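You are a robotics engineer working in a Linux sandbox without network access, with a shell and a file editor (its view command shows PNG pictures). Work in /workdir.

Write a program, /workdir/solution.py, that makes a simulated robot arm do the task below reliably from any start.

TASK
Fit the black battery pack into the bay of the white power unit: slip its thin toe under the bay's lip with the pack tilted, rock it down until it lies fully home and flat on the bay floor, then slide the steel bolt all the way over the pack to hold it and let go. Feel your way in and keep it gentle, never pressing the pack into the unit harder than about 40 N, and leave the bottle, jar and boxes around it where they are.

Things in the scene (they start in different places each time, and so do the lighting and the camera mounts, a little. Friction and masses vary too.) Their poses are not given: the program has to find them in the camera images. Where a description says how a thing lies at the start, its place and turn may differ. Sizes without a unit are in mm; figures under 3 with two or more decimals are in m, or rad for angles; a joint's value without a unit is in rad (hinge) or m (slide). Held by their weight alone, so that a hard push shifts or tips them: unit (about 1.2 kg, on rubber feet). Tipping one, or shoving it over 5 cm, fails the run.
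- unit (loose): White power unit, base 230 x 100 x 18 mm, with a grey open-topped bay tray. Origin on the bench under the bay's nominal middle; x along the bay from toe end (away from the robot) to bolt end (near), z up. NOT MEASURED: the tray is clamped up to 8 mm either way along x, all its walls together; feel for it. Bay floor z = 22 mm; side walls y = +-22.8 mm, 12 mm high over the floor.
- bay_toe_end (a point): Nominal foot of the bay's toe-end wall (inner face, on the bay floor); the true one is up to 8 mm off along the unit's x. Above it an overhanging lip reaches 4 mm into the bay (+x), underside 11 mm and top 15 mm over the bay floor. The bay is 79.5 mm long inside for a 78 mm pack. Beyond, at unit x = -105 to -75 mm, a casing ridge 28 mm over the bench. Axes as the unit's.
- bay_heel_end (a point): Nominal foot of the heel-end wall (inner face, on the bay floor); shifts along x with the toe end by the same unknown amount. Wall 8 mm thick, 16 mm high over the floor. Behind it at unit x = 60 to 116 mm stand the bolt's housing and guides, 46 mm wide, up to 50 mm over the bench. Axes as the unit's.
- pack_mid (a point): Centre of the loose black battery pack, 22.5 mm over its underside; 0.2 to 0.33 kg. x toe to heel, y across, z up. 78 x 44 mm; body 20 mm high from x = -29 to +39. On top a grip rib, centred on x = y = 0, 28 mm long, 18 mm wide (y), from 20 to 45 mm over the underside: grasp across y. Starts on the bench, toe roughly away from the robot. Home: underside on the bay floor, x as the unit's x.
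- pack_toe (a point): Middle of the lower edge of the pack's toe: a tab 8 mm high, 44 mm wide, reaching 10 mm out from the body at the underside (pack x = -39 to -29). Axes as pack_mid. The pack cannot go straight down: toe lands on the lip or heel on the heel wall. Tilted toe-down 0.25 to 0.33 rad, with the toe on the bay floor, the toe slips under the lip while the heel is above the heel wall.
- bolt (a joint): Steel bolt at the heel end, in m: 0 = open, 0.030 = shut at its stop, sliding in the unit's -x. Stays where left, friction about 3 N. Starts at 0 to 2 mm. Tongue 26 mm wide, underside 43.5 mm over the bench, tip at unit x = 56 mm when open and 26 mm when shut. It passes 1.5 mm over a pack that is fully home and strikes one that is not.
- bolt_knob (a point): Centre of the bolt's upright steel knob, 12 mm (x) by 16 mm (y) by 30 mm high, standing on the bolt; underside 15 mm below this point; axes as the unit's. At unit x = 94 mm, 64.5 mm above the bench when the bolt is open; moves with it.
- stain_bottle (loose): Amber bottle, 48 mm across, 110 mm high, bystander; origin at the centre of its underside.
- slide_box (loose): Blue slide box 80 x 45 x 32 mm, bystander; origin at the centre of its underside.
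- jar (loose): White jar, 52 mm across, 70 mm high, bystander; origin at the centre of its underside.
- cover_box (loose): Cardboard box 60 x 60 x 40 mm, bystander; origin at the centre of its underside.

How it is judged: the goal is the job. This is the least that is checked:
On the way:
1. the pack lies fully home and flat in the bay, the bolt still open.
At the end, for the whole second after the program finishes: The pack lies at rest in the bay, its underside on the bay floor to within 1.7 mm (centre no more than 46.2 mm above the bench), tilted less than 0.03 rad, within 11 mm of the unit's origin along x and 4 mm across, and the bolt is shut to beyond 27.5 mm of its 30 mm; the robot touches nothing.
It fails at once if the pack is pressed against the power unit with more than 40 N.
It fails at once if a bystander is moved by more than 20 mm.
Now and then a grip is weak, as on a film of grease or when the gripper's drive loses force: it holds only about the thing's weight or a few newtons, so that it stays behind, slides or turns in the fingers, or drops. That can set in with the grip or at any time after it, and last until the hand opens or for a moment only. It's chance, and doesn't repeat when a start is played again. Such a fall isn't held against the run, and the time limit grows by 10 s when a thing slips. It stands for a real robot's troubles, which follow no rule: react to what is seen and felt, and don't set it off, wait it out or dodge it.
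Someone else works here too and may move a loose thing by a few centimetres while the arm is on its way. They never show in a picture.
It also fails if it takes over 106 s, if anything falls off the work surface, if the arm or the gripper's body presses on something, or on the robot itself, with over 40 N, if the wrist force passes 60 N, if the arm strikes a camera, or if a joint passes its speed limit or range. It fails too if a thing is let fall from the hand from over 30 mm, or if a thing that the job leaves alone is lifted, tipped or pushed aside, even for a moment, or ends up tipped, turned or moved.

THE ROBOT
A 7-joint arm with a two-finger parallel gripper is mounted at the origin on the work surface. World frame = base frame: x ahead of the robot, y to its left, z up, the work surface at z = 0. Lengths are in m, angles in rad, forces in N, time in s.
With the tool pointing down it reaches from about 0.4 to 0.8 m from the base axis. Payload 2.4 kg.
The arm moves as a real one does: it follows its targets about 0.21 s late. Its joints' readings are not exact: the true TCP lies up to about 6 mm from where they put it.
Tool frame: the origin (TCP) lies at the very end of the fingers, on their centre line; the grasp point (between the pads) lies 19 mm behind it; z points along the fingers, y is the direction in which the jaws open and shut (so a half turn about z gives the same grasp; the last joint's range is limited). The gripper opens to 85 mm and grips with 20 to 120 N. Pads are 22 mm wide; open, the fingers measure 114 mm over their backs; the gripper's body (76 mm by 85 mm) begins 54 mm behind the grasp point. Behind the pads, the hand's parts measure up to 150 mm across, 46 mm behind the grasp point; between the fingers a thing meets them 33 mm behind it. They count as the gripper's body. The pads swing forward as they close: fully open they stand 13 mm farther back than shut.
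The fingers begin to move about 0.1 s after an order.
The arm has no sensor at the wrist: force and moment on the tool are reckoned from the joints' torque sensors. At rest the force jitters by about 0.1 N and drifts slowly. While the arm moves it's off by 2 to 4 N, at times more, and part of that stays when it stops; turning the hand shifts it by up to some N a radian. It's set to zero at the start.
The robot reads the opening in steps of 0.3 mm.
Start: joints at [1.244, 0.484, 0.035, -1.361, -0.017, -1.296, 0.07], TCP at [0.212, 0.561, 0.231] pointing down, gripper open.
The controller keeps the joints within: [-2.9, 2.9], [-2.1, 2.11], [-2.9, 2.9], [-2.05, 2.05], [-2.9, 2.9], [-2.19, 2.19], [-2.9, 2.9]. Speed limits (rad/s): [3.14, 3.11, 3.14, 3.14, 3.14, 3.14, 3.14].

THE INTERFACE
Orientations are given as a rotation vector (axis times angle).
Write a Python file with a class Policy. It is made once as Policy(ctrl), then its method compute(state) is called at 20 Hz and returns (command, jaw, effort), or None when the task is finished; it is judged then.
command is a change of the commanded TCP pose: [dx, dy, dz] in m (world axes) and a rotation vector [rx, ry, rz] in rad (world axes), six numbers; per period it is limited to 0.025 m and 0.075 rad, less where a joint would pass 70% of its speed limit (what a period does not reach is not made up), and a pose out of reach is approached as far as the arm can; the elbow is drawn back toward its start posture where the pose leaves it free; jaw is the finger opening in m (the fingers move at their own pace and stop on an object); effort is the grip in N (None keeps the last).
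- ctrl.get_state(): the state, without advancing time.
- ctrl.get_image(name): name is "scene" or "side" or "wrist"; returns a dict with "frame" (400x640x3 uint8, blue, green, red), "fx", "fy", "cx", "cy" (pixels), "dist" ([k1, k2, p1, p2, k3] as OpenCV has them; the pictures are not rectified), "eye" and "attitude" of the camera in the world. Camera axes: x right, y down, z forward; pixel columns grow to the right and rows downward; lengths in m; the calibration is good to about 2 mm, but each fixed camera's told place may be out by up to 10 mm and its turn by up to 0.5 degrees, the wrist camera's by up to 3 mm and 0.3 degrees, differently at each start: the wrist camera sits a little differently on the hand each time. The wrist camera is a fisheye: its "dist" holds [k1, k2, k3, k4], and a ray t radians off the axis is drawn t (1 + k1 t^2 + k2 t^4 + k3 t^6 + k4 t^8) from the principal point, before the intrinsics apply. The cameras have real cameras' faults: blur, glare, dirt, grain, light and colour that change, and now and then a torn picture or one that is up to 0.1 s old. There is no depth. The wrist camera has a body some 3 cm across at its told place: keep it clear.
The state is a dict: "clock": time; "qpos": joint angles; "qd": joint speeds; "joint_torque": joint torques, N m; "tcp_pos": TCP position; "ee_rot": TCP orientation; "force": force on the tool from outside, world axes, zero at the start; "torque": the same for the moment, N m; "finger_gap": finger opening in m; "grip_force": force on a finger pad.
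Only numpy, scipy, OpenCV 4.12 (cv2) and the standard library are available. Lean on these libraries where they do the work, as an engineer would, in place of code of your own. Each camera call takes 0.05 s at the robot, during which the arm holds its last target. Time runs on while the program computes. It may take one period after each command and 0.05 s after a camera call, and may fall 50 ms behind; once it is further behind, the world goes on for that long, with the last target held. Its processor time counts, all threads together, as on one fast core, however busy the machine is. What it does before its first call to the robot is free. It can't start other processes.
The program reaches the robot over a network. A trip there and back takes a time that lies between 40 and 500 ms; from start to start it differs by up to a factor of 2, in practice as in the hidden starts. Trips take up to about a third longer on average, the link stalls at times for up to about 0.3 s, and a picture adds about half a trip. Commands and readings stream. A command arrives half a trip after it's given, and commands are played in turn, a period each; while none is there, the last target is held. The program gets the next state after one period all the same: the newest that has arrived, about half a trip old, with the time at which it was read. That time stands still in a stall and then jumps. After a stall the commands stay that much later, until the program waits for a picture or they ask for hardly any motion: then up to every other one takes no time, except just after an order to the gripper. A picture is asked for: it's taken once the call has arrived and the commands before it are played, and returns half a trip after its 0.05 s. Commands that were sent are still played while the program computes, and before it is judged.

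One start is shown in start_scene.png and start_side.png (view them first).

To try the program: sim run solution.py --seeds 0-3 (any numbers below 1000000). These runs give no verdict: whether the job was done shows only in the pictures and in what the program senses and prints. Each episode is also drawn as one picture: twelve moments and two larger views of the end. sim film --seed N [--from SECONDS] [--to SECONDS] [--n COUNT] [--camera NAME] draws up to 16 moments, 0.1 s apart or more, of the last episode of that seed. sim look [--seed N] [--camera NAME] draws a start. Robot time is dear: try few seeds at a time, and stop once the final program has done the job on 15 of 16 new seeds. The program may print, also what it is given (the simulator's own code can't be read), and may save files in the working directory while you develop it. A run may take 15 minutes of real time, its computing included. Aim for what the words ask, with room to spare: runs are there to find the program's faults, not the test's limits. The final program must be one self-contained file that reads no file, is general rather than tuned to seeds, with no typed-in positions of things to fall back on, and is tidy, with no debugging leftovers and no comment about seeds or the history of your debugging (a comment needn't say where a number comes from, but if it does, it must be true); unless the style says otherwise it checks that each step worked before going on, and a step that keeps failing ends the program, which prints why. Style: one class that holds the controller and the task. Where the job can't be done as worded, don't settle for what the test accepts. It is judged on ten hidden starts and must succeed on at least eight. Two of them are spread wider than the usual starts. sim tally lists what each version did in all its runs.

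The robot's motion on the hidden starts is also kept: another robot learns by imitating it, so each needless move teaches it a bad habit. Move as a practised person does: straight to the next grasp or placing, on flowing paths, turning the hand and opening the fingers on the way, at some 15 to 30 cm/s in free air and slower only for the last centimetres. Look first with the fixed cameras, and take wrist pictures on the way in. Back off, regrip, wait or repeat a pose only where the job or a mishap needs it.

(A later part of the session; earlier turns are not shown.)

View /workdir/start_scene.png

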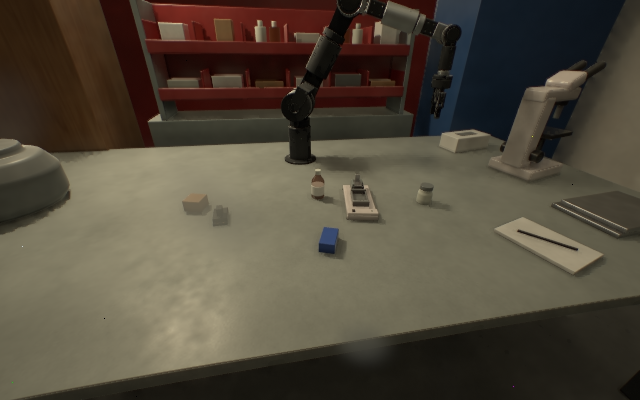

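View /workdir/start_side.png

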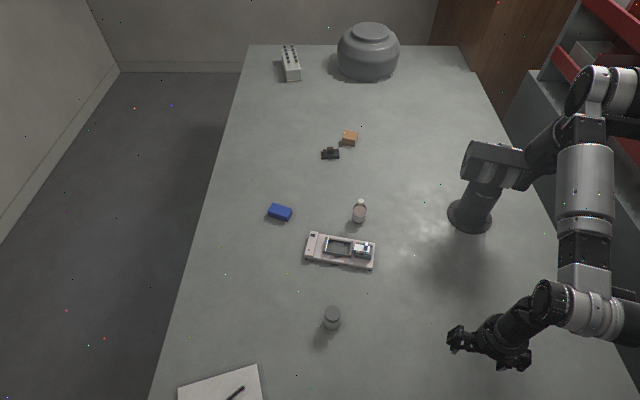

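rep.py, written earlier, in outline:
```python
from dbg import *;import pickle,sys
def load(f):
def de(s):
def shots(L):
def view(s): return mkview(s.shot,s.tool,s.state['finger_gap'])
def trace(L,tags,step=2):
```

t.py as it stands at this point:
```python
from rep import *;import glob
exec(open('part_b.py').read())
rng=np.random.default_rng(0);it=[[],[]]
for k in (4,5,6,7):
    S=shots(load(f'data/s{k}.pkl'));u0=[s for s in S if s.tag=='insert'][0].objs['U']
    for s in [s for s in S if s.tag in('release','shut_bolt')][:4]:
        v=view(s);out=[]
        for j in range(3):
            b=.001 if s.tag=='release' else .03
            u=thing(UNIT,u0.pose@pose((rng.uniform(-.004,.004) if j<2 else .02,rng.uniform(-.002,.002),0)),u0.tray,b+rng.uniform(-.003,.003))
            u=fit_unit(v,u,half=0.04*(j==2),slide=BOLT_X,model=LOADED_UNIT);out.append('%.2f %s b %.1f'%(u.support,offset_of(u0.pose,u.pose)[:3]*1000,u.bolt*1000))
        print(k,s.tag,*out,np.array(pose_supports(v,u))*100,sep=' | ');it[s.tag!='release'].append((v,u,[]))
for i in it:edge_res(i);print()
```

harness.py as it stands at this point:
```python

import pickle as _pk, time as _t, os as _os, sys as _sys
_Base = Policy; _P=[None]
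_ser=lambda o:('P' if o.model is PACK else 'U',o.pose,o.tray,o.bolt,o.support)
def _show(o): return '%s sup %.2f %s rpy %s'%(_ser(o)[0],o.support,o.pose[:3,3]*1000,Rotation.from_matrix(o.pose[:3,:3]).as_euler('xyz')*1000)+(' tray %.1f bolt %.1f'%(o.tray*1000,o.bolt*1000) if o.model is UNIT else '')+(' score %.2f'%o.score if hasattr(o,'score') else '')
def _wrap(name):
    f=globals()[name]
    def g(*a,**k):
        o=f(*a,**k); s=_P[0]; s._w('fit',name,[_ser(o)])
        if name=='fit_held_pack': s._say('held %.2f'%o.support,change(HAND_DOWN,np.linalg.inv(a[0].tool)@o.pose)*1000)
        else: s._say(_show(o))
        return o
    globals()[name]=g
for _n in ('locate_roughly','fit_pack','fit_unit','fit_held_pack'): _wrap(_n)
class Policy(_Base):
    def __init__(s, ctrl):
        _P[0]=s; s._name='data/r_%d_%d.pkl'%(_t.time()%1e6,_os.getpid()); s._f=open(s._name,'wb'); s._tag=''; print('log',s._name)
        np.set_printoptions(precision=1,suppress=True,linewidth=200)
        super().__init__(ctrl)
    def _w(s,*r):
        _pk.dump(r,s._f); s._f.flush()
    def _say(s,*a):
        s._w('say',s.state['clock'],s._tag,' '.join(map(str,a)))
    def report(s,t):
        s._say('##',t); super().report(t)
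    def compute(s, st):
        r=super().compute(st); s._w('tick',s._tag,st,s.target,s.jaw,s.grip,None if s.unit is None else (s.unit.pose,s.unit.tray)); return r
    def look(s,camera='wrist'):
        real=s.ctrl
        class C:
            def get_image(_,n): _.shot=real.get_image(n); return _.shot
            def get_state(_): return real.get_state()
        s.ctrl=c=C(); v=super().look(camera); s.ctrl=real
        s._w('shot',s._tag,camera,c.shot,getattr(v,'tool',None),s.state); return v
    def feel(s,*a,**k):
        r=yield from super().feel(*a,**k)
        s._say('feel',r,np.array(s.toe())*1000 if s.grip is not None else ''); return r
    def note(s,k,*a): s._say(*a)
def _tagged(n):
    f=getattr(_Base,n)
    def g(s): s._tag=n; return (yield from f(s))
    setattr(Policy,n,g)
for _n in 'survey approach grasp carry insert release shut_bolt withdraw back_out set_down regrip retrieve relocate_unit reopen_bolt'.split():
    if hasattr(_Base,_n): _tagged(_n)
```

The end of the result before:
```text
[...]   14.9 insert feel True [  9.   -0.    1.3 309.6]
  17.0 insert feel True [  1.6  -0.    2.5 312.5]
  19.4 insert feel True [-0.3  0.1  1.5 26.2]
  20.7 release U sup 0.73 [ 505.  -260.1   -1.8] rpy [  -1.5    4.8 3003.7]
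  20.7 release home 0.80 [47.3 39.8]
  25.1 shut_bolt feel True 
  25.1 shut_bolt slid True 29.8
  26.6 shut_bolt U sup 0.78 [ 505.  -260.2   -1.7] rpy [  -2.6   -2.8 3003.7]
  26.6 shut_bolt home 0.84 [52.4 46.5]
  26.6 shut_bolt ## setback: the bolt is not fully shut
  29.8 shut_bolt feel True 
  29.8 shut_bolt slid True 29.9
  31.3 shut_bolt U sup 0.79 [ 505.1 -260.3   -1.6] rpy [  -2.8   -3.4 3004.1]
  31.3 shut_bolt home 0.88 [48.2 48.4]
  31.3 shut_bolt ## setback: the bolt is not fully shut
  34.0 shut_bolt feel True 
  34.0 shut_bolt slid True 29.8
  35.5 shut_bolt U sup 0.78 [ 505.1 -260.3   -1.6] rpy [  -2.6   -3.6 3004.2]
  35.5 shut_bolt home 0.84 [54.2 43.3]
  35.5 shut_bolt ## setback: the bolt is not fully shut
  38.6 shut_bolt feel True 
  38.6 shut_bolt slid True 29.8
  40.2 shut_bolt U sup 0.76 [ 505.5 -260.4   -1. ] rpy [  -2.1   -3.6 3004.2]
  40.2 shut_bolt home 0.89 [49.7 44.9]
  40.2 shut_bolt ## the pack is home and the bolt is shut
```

```bash
cd /workdir; sed -i "s/if o.model is UNIT else/if o.model is not PACK else/" harness.py; cat > t.py <<'E'
from rep import *;import glob
fs=[];it=[]
for k in (6,7,8,9,10,11,12,13):
    S=shots(load(f'data/s{k}.pkl'))
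    s=[s for s in S if s.tag=='shut_bolt'][0];u=s.objs['U'];u=thing(LOADED_UNIT,u.pose,u.tray,u.bolt);v=view(s)
    print(k,[round(s.objs['U'].bolt*1000,1) for s in S if s.tag=='shut_bolt']);it.append((v,u,[]))
    fs.append(overlay(v,[u],(480,800),5))
cv2.imwrite('m.png',tile(fs,4));edge_res(it)
E
python3 t.py; python3 rep.py t data/s8.pkl insert,back_out 2 | sed -n 25,75p;  python3 rep.py t data/s9.pkl grasp,carry 2 | sed -n 8,30p
```

View /workdir/m.png

```text
6 [28.3]
7 [29.3]
8 [29.1]
9 [28.8]
10 [27.3, 22.5, 26.8, 22.6]
11 [28.7]
12 [26.7, 26.0, 26.3, 26.8]
13 [27.9, 27.6, 28.3, 29.2]
(0, (0, -1, 1)) 392 out mm -0.07 mad 0.07 str 14.9
(0, (0, 1, 1)) 232 out mm -0.04 mad 0.18 str 15.4
(0, (1, 0, 1)) 37 out mm 0.95 mad 0.47 str 8.7
(1, (-1, 0, 1)) 135 out mm -0.11 mad 0.21 str 10.8
(1, (0, -1, 1)) 48 out mm -0.08 mad 0.05 str 12.6
(1, (0, 1, 1)) 48 out mm 0.03 mad 0.09 str 14.6
(2, (-1, 0, 1)) 45 out mm 1.00 mad 0.21 str 13.5
(2, (0, -1, 1)) 48 out mm -0.07 mad 0.24 str 20.5
(2, (0, 1, 1)) 48 out mm 0.04 mad 0.18 str 22.9
(2, (1, 0, 1)) 48 out mm -0.70 mad 0.34 str 17.6
(4, (0, -1, 1)) 142 out mm 0.37 mad 0.23 str 10.3
(5, (0, -1, 1)) 72 out mm -0.24 mad 0.16 str 8.4
(5, (0, 1, 1)) 113 out mm -0.09 mad 0.16 str 10.3
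(6, (-1, -1, 0)) 16 out mm 0.48 mad 0.19 str 8.9
(6, (-1, 1, 0)) 21 out mm 0.33 mad 0.17 str 9.9
(7, (1, 0, 1)) 104 out mm 0.03 mad 0.15 str 22.1
(8, (-1, 0, 1)) 12 out mm -0.63 mad 0.17 str 7.7
(8, (1, 0, 1)) 12 out mm 0.80 mad 0.31 str 6.6
(9, (-1, -1, 0)) 32 out mm -0.92 mad 0.14 str 8.0
(9, (0, -1, 1)) 97 out mm -0.13 mad 0.17 str 8.9
(9, (1, 0, 1)) 19 out mm 0.56 mad 0.38 str 3.7
(10, (0, -1, 1)) 58 out mm -0.53 mad 0.21 str 6.5
(12, (-1, 0, 1)) 30 out mm 0.02 mad 0.06 str 21.2
(12, (0, -1, 1)) 48 out mm 0.34 mad 0.11 str 15.2
(12, (0, 1, 1)) 11 out mm 0.07 mad 0.20 str 19.2
(13, (-1, -1, 0)) 31 out mm -0.67 mad 0.27 str 4.5
(13, (-1, 0, -1)) 24 out mm 0.34 mad 0.46 str 4.9
(13, (-1, 0, 1)) 24 out mm -1.00 mad 0.58 str 7.7
(13, (0, -1, 1)) 16 out mm -0.20 mad 0.24 str 10.0
(13, (1, 0, 1)) 17 out mm -0.05 mad 1.00 str 6.6
(13, (1, 1, 0)) 20 out mm -0.55 mad 0.32 str 4.2
(15, (1, 0, 1)) 48 out mm -0.41 mad 0.01 str 22.3
(16, (1, 0, 1)) 48 out mm -0.41 mad 0.01 str 21.6
(17, (-1, -1, 0)) 21 out mm 0.83 mad 0.18 str 5.3
(17, (-1, 0, 1)) 72 out mm -0.66 mad 0.27 str 4.4
(17, (-1, 1, 0)) 12 out mm 0.64 mad 0.02 str 13.9
(17, (0, -1, 1)) 117 out mm 0.37 mad 0.20 str 5.8
(17, (0, 1, 1)) 63 out mm 0.83 mad 0.14 str 5.4
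(17, (1, 0, 1)) 21 out mm 0.77 mad 0.38 str 4.7
(17, (1, 1, 0)) 16 out mm -0.54 mad 1.06 str 7.6
(18, (-1, -1, 0)) 22 out mm -0.65 mad 0.15 str 3.3
(18, (-1, 0, -1)) 16 out mm -0.48 mad 0.20 str 2.6
(18, (-1, 0, 1)) 23 out mm -0.84 mad 0.25 str 4.0
(18, (0, -1, 1)) 39 out mm -0.56 mad 0.28 str 3.9
(18, (1, 0, 1)) 24 out mm 0.68 mad 0.35 str 6.8
(18, (1, 1, 0)) 22 out mm -0.72 mad 0.48 str 5.7
insert 15.28 [ 9.6  2.6  1.4 31. ] [ 9.5  2.6  5.8 30.9] [-1.  -1.1  1.5] 15.9 98
insert 15.40 [ 9.6  2.6  1.4 31. ] [ 9.5  2.6  4.6 30.9] [-0.3 -1.   0.3] 15.9 98
insert 15.49 [ 9.6  2.6  1.4 31. ] [ 9.5  2.6  3.6 30.9] [-0.8 -1.1  0.4] 15.9 98
insert 15.61 [ 9.6  2.6  0.4 31. ] [ 9.6  2.6  2.6 30.9] [-0.8 -1.2  0.2] 15.9 98
insert 15.70 [ 9.6  2.6 -0.1 31. ] [ 9.6  2.6  2.3 30.9] [-0.6 -1.1  0.1] 15.9 98
insert 15.81 [ 9.6  2.6 -0.1 31. ] [ 9.6  2.6  2.1 30.9] [-0.8 -1.1  0.4] 15.9 98
insert 15.90 [ 9.6  2.6 -0.1 31. ] [ 9.6  2.6  1.9 30.9] [-1.  -1.1  1.3] 15.9 98
insert 15.99 [ 9.6  2.6 -0.6 31. ] [ 9.6  2.6  1.8 30.9] [-0.8 -1.4  4.1] 15.9 98
insert 16.10 [ 9.6  2.6  0.8 31. ] [ 9.7  2.6  1.6 30.9] [-0.2 -1.2  7.3] 15.9 99
insert 16.18 [ 9.6  2.6  2.3 31. ] [ 9.7  2.6  1.5 30.9] [ 0.2 -1.1  9.4] 15.9 99
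insert 16.30 [ 9.4  2.6  2.3 31. ] [ 9.7  2.6  1.5 30.9] [ 0.4 -1.  11. ] 15.9 99
insert 16.40 [ 8.8  2.6  2.3 31. ] [ 9.8  2.6  1.5 30.9] [-0.1 -1.1 10.6] 15.9 99
insert 16.50 [ 8.   2.6  2.3 31. ] [ 9.8  2.6  1.5 30.9] [-0.5 -1.2 10. ] 15.9 99
insert 16.58 [ 7.2  2.6  2.3 31. ] [ 9.7  2.6  1.6 30.9] [-0.5 -1.1  7.5] 15.9 99
insert 16.70 [ 6.4  2.7  2.3 31. ] [ 9.5  2.6  1.9 30.9] [-0.7 -0.7  2. ] 15.9 98
insert 16.80 [ 5.6  2.7  2.3 31. ] [ 9.   2.6  2.1 30.9] [-0.5 -1.1  0.2] 15.9 98
insert 16.90 [ 4.8  2.7  2.3 31. ] [ 8.2  2.4  2.3 30.9] [-0.4 -0.8  0.3] 15.9 98
insert 16.99 [ 4.   2.7  2.3 31. ] [ 7.4  2.3  2.6 30.9] [-0.1 -0.5  0.2] 15.9 98
insert 17.11 [ 3.2  2.7  2.3 31. ] [ 6.5  2.1  2.7 30.9] [-0.8 -1.1  0.5] 15.9 98
insert 17.21 [ 2.4  2.7  2.3 31. ] [ 5.7  2.   2.8 30.9] [-0.3 -1.4  0.3] 15.9 98
insert 17.30 [ 1.6  2.8  2.3 31. ] [ 5.   2.   2.9 30.9] [-0.5 -1.3  0. ] 15.9 98
insert 17.41 [ 1.6  2.8  2.3 31. ] [ 4.1  2.1  2.9 30.9] [-0.8 -1.  -0. ] 15.9 98
insert 17.50 [ 1.2  2.8  2.3 31. ] [ 3.3  2.3  2.9 30.9] [-0.2 -1.   0.3] 15.9 98
insert 17.60 [ 0.8  2.8  2.3 31. ] [ 3.1  2.6  2.9 31.1] [ 2.  -2.   0.5] 15.9 98
insert 17.60 [ 0.8  2.8  2.3 31. ] [ 3.1  2.6  2.9 31.1] [ 2.  -2.   0.5] 15.9 98
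insert 17.81 [ 0.9  2.8  2.3 30.7] [ 2.9  2.9  2.8 31.2] [ 5.7 -2.5  1.2] 15.9 98
insert 17.90 [ 1.1  2.8  2.3 29.9] [ 2.5  2.9  2.8 31.2] [ 4.3 -2.2  0.7] 15.9 98
insert 17.99 [ 1.5  2.8  2.2 28.8] [ 1.9  3.   2.8 31.1] [ 3.9 -1.4  0.2] 15.9 98
insert 18.10 [ 1.8  2.8  2.2 27.8] [ 1.6  3.   2.8 31. ] [ 5.  -1.1  1.2] 15.9 98
insert 18.20 [ 2.1  2.8  2.2 26.6] [ 0.5  2.6  2.3 30.5] [ 3.7 -1.3  1.8] 15.9 98
insert 18.28 [ 2.2  2.8  2.1 25.2] [ 0.5  2.7  2.  29.9] [ 2.7 -2.4  0.9] 15.9 98
insert 18.36 [ 2.1  2.8  2.1 23.6] [ 0.5  3.   2.1 29.1] [ 1.4 -1.9 -0.7] 15.9 98
insert 18.51 [ 2.   2.8  2.  21.8] [ 0.4  3.3  2.8 27.4] [-0.1 -1.6  0.2] 15.9 98
insert 18.58 [ 1.9  2.8  1.9 20.1] [ 0.4  3.2  3.1 26.4] [-1.2 -1.4 -0. ] 15.9 98
insert 18.69 [ 1.8  2.8  1.9 18.4] [ 0.7  3.2  3.1 25. ] [-0.8 -1.  -0.6] 15.9 98
insert 18.78 [ 1.8  2.8  1.8 16.8] [ 1.2  3.1  3.  23.7] [-0.2 -1.2 -0.2] 15.9 98
insert 18.90 [ 1.8  2.8  1.7 15.3] [ 1.5  3.   2.8 21.8] [-0.1 -1.5  0.2] 15.9 98
insert 19.00 [ 1.8  2.8  1.6 13.7] [ 1.6  2.8  2.7 20.1] [-0.  -0.9  0.5] 15.9 98
insert 19.09 [ 1.8  2.8  1.5 12.2] [ 1.4  2.8  2.9 18.6] [-0.9 -0.7  5.3] 15.9 98
back_out 19.21 [ 1.8  2.8  1.5 11.8] [ 0.9  2.8  3.9 16.6] [-0.9 -0.9 11.3] 15.9 99
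back_out 19.27 [ 1.9  2.8  1.8 13.6] [ 0.7  2.6  3.4 15.7] [-1.6 -1.4  0.7] 15.9 98
back_out 19.40 [ 2.   2.8  2.2 16.8] [ 0.6  2.4  2.4 13.8] [-4.3 -0.8  1.4] 15.9 98
back_out 19.49 [ 2.2  2.7  2.8 20.3] [ 0.5  2.4  2.5 12.6] [-5.3 -2.2  1.2] 15.9 98
back_out 19.57 [ 2.5  2.7  3.4 23.9] [ 1.2  2.4  2.7 12.4] [-3.4 -1.3 -0.9] 15.9 98
back_out 19.71 [ 2.7  2.7  4.  27.4] [ 2.7  3.3  3.2 13.9] [-1.8 -3.  -1.4] 15.9 98
back_out 19.80 [ 3.5  2.7  4.5 29.9] [ 2.9  3.2  3.5 16.2] [-1.7 -1.2 -1.2] 15.9 98
back_out 19.88 [ 5.   2.7  4.7 31. ] [ 3.3  3.2  3.4 18.8] [ 1.  -1.7 -0.1] 15.9 98
back_out 19.98 [ 7.   2.6  4.7 31. ] [ 3.8  3.2  3.6 22.2] [ 0.2 -1.4 -0.6] 15.9 98
back_out 20.09 [ 8.7  2.6  5.4 31. ] [ 3.8  3.1  4.  25.7] [-0.1 -1.3  1.1] 15.9 98
back_out 20.20 [ 9.5  2.6  7.7 31. ] [ 4.2  3.2  4.2 28.4] [-0.5 -0.7  0.5] 15.9 98
back_out 20.30 [ 9.6  2.6 11.5 31. ] [ 5.4  3.   4.3 29.8] [-1.1 -0.3  0.3] 15.9 98
grasp 4.58 [559.8 230.6  67.9] [572.  246.5 113.9] [1.7 0.2 0.7] 50.1 0
grasp 4.68 [559.3 230.   65.9] [569.2 242.6 103.3] [ 0.3  1.2 -0.3] 50.1 0
grasp 4.79 [559.3 230.   65.9] [565.6 238.1  90.5] [ 1.5 -0.8  0.1] 50.1 0
grasp 4.89 [559.3 230.   65.3] [562.9 234.6  80.7] [0.3 0.1 0.3] 50.1 0
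grasp 5.33 [559.2 230.   62.5] [559.6 230.2  66.7] [ 1.1  0.5 -0.3] 50.1 0
grasp 5.42 [559.1 230.   57.3] [559.4 230.1  66.4] [ 0.6  0.5 -0.6] 50.1 0
grasp 5.53 [559.  230.1  49.9] [559.4 230.   66.2] [ 0.9  0.9 -0.6] 50.1 0
grasp 5.62 [558.8 230.2  41.9] [559.5 230.1  65.7] [1.3 0.3 0. ] 50.1 0
grasp 5.72 [558.6 230.2  34.3] [559.7 230.2  64.5] [ 0.1  1.  -0.6] 50.1 0
grasp 5.83 [558.5 230.3  28.9] [559.7 230.3  60.3] [ 1.1  1.  -0.8] 50.1 0
grasp 5.92 [558.5 230.3  25.7] [559.4 230.2  54.4] [ 0.8  0.2 -1.2] 50.1 0
grasp 6.04 [558.4 230.3  24.9] [558.9 230.2  45. ] [ 1.   0.2 -0.1] 50.1 0
grasp 6.14 [558.4 230.3  24.9] [558.6 230.1  37.8] [ 0.8  0.3 -0.6] 50.1 0
grasp 6.24 [558.4 230.3  24.9] [558.4 230.2  32.1] [ 0.4  1.3 -1.5] 50.1 0
grasp 6.33 [558.4 230.3  24.9] [558.4 230.2  28.7] [ 1.4  1.4 -1.2] 50.1 0
grasp 6.43 [558.4 230.3  24.9] [558.5 230.3  26.9] [ 0.7  1.  -1. ] 50.1 0
grasp 6.53 [558.4 230.3  24.9] [558.6 230.3  26.3] [ 0.3  0.9 -0.9] 44.0 0
grasp 6.64 [558.4 230.3  24.9] [558.6 230.4  25.8] [ 0.2  0.6 -0.7] 28.1 0
carry 6.74 [-187.7 -434.1  -21.6    0. ] [-188.1 -434.2  -22.    -0.1] [ 2.4 -0.5 19.2] 15.7 100
carry 6.83 [-187.7 -434.1  -13.8    0. ] [-188.2 -434.2  -22.    -0.1] [ 5.1  0.4 12.1] 15.7 99
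carry 6.92 [-187.7 -434.1    0.2    0. ] [-188.3 -434.2  -22.    -0.1] [ 4.2  0.5 11.4] 15.7 99
carry 7.04 [-187.7 -434.1   20.4    0. ] [-188.3 -434.2  -22.    -0.1] [2.5 0.7 6.4] 15.7 99
carry 7.12 [-187.7 -434.1   46.9    0. ] [-188.1 -434.2  -21.8   -0.1] [ 0.6  1.  -4.6] 15.7 98
```

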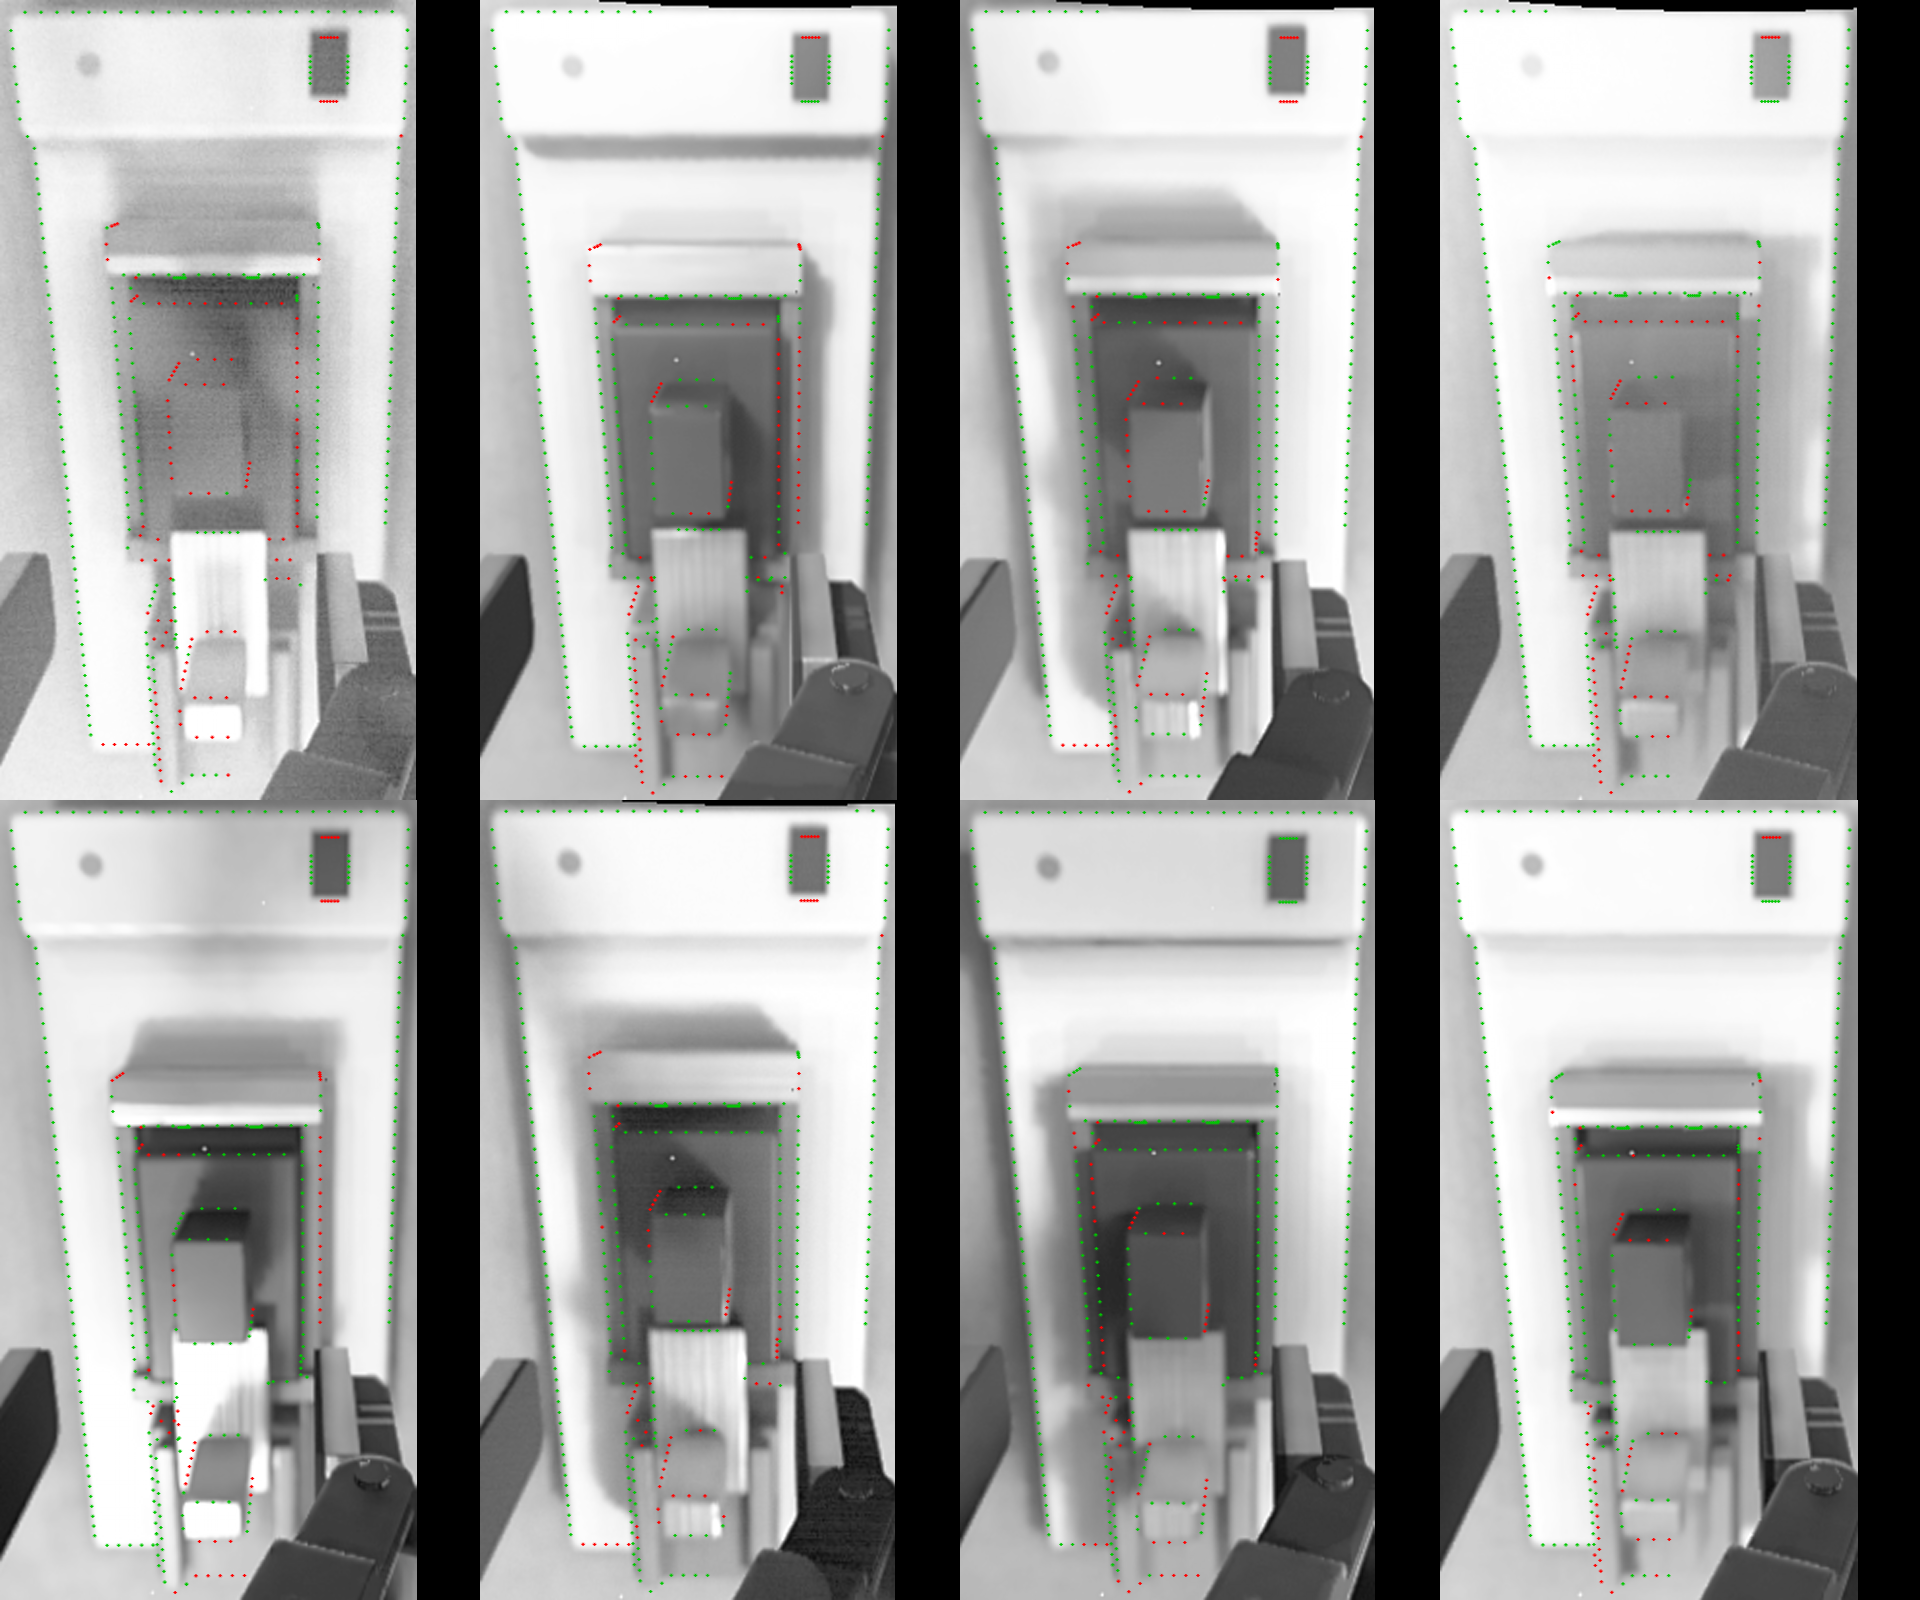

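```bash
cd /workdir; python3 rep.py t data/s9.pkl carry,retrieve 1 | sed -n 1,32p; sim film --seed 9 --from 6.6 --to 8.1 --n 12 --camera wrist; python3 rep.py t data/s11.pkl carry,insert 2 | sed -n 25,45p; grep -n upset out.txt
```

```text
carry 6.74 [-187.7 -434.1  -21.6    0. ] [-188.1 -434.2  -22.    -0.1] [0. 0. 0.] 15.7 100
carry 6.78 [-187.7 -434.1  -18.5    0. ] [-188.2 -434.2  -22.    -0.1] [ -0.1   0.5 -10.5] 15.7 99
carry 6.83 [-187.7 -434.1  -13.8    0. ] [-188.2 -434.2  -22.    -0.1] [ 2.7  0.9 -7. ] 15.7 99
carry 6.90 [-187.7 -434.1   -7.6    0. ] [-188.3 -434.2  -22.    -0.1] [ 1.8  0.9 -8. ] 15.7 99
carry 6.92 [-187.7 -434.1    0.2    0. ] [-188.3 -434.2  -22.    -0.1] [ 1.8  1.  -7.7] 15.7 99
carry 6.97 [-187.7 -434.1    9.5    0. ] [-188.3 -434.2  -22.    -0.1] [ 1.4  1.  -8.4] 15.7 99
carry 7.04 [-187.7 -434.1   20.4    0. ] [-188.3 -434.2  -22.    -0.1] [  0.2   1.1 -12.7] 15.7 99
carry 7.08 [-187.7 -434.1   32.9    0. ] [-188.3 -434.2  -21.9   -0.1] [ -2.4   1.2 -20.4] 15.7 98
carry 7.12 [-187.7 -434.1   46.9    0. ] [-188.1 -434.2  -21.8   -0.1] [ -1.8   1.5 -23.8] 15.7 98
carry 7.17 [-187.5 -433.6   60.3    0. ] [-187.3 -434.1  -20.8    0.1] [ -2.2   1.5 -24.4] 15.7 98
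carry 7.25 [-186.5 -431.7   72.2    0.1] [-185.6 -433.7  -16.     0.5] [ -1.2   0.1 -24.7] 17.2 38
carry 7.29 [-184.8 -428.3   82.4    0.1] [-185.2 -433.5  -11.7    0.5] [ -1.6   0.8 -24. ] 17.2 37
carry 7.34 [-182.4 -423.6   91.2    0.3] [-185.5 -433.5   -4.6    0.5] [ -1.7   1.9 -22.5] 17.2 34
carry 7.39 [-179.3 -417.4   98.3    0.4] [-186.3 -433.7    4.2    0.3] [ -1.3   0.8 -22.4] 17.2 28
carry 7.43 [-175.5 -409.8  103.9    0.6] [-187.  -433.8   12.3    0.2] [ -1.8   1.1 -21.7] 17.2 12
carry 7.48 [-171.  -400.8  107.9    0.9] [-187.5 -433.9   23.     0.1] [ -1.3   1.  -20.7] 9.4 0
retrieve 7.53 [-171.  -400.8  107.9    0.9] [-187.8 -433.8   34.4   -0. ] [ -1.8   0.9 -19.8] 1.5 0
retrieve 7.58 [-171.  -400.8  107.9    0.9] [-187.8 -433.4   46.1   -0.1] [ -1.5   1.2 -19.4] 0.0 0
retrieve 7.63 [-171.  -400.8  107.9    0.9] [-187.4 -432.2   57.7   -0.2] [ -1.3   0.3 -20.2] 0.0 0
retrieve 7.70 [-171.  -400.8  107.9    0.9] [-186.  -429.4   72.    -0.2] [ -2.4   0.2 -19. ] 0.0 0
retrieve 7.75 [-171.  -400.8  107.9    0.9] [-184.2 -426.3   81.5   -0.1] [ -2.2   0.1 -19.5] 0.0 0
retrieve 7.79 [-171.  -400.8  107.9    0.9] [-182.5 -422.8   88.6   -0.1] [ -1.1   0.5 -20.3] 0.0 0
retrieve 7.83 [-171.  -400.8  107.9    0.9] [-180.8 -418.2   95.    -0.2] [ -2.5   1.1 -19.9] 0.0 0
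retrieve 7.88 [-171.  -400.8  107.9    0.9] [-178.6 -412.4  100.6   -0.1] [ -1.3   0.7 -19.2] 4.8 0
retrieve 7.95 [-171.  -400.8  107.9    0.9] [-175.8 -406.5  104.8    0.1] [ -2.2   1.  -19. ] 14.7 0
retrieve 7.99 [-171.  -400.8  107.9    0.9] [-174.5 -404.4  106.1    0.3] [ -1.2   1.2 -19.6] 20.7 0
retrieve 8.03 [-171.7 -402.1  107.3    0.8] [-173.5 -403.2  106.7    0.4] [ -0.9   1.7 -20.8] 27.1 0
retrieve 8.08 [-173.  -404.7  106.     0.8] [-172.6 -402.   107.1    0.6] [ -1.5   2.  -20.1] 34.4 0
retrieve 8.14 [-174.8 -408.4  104.3    0.7] [-172.  -401.1  107.3    0.7] [ -0.9   1.1 -19.9] 43.3 0
retrieve 8.17 [-176.7 -412.   102.5    0.6] [-171.8 -400.8  107.3    0.8] [ -0.9   0.7 -19.6] 47.1 0
retrieve 8.21 [-178.5 -415.7  100.7    0.5] [-171.5 -400.4  107.5    0.8] [ -0.4   0.8 -20. ] 49.8 0
retrieve 8.29 [-180.4 -419.4   99.     0.4] [-171.2 -400.5  107.7    0.8] [ -0.9   0.8 -20.2] 50.1 0
picture: /workdir/pics/part_1_9.png
carry 10.72 [24.5 23.1 79.2 16.6] [ 11.6  43.7 107.2  10. ] [-1.9  0.4 -5.7] 15.9 98
carry 10.82 [24.9 15.8 64.  20. ] [ 14.6  40.6 105.2  10.6] [-1.  -0.6 -4.6] 15.9 98
carry 10.91 [25.2  8.5 48.8 23.4] [ 18.1  37.1 100.2  11.8] [-0.7  0.2 -5.2] 15.9 98
carry 11.01 [25.5  2.  35.4 26.5] [21.7 30.9 91.1 14. ] [-0.4  0.9 -4.5] 15.9 98
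carry 11.12 [25.7 -2.8 25.4 28.7] [23.8 21.5 77.1 17.1] [-0.6 -0.5 -5.2] 15.9 98
carry 11.20 [25.9 -6.  18.7 30.2] [24.7 15.9 66.6 19.5] [-1.9  0.4 -5.2] 15.9 98
carry 11.32 [26.  -7.5 15.5 30.9] [25.5  7.2 48.7 23.4] [-2.7 -0.6 -4.6] 15.9 98
insert 11.41 [26.  -7.7 15.2 31. ] [26.   2.3 38.1 25.8] [-0.8  0.1 -5.2] 15.9 98
insert 11.52 [26.  -7.7 15.2 31. ] [26.4 -2.7 27.2 28.2] [-2.3 -1.  -5.1] 15.9 98
insert 11.62 [26.  -7.7 15.2 31. ] [26.3 -5.7 20.6 29.7] [-2.7 -0.6 -4.9] 15.9 98
insert 11.72 [25.3 -7.8 14.7 23.1] [25.4 -7.  17.6 22.1] [-2.  -0.  -4.8] 15.9 98
insert 12.17 [25.4 -7.2 14.4 25. ] [25.2 -8.  15.9 22.5] [-2.3 -0.3 -4. ] 15.9 98
insert 12.28 [25.6 -6.4 13.7 28.1] [25.2 -8.  15.7 22.6] [-2.3 -0.1 -4.2] 15.9 98
insert 12.38 [25.7 -5.8 12.9 30.3] [25.4 -7.7 15.7 23. ] [-2.5 -0.  -4.2] 15.9 98
insert 12.47 [25.8 -5.6 12.  31. ] [25.6 -7.5 15.6 24.2] [-1.7 -0.6 -4.5] 15.9 98
insert 12.56 [25.8 -5.6 11.  31. ] [25.4 -7.2 15.1 26. ] [-1.8 -0.2 -4.8] 15.9 98
insert 12.67 [25.8 -5.6 10.  31. ] [25.  -6.5 13.8 28.2] [-2.   0.1 -6.4] 15.9 98
insert 12.78 [25.8 -5.6  9.  31. ] [25.1 -5.7 12.6 29.7] [-2.7  0.1 -5. ] 15.9 98
insert 12.88 [25.8 -5.6  8.  31. ] [25.4 -5.5 11.9 30.4] [-2.3 -0.7 -5. ] 15.9 98
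insert 12.98 [25.8 -5.6  7.  31. ] [25.7 -5.6 11.3 30.7] [-2.2 -0.9 -5.7] 15.9 98
insert 13.08 [25.8 -5.6  6.  31. ] [25.9 -5.8 10.6 30.8] [-2.  -1.2 -5.1] 15.9 98
12:  peaks (forces smoothed over 0.04 s; joint_speed as a share of its limit): {'wrist_N': 10.39, 'joint_speed': 0.21}; upsets: ['pack was moved 16 mm at 4.9 s']
18:  peaks (forces smoothed over 0.04 s; joint_speed as a share of its limit): {'wrist_N': 16.34, 'joint_speed': 0.14}; upsets: ['pack was moved 22 mm at 3.3 s']
46:  peaks (forces smoothed over 0.04 s; joint_speed as a share of its limit): {'wrist_N': 12.65, 'joint_speed': 0.23}; upsets: ['pack was moved 32 mm at 3.2 s']
```

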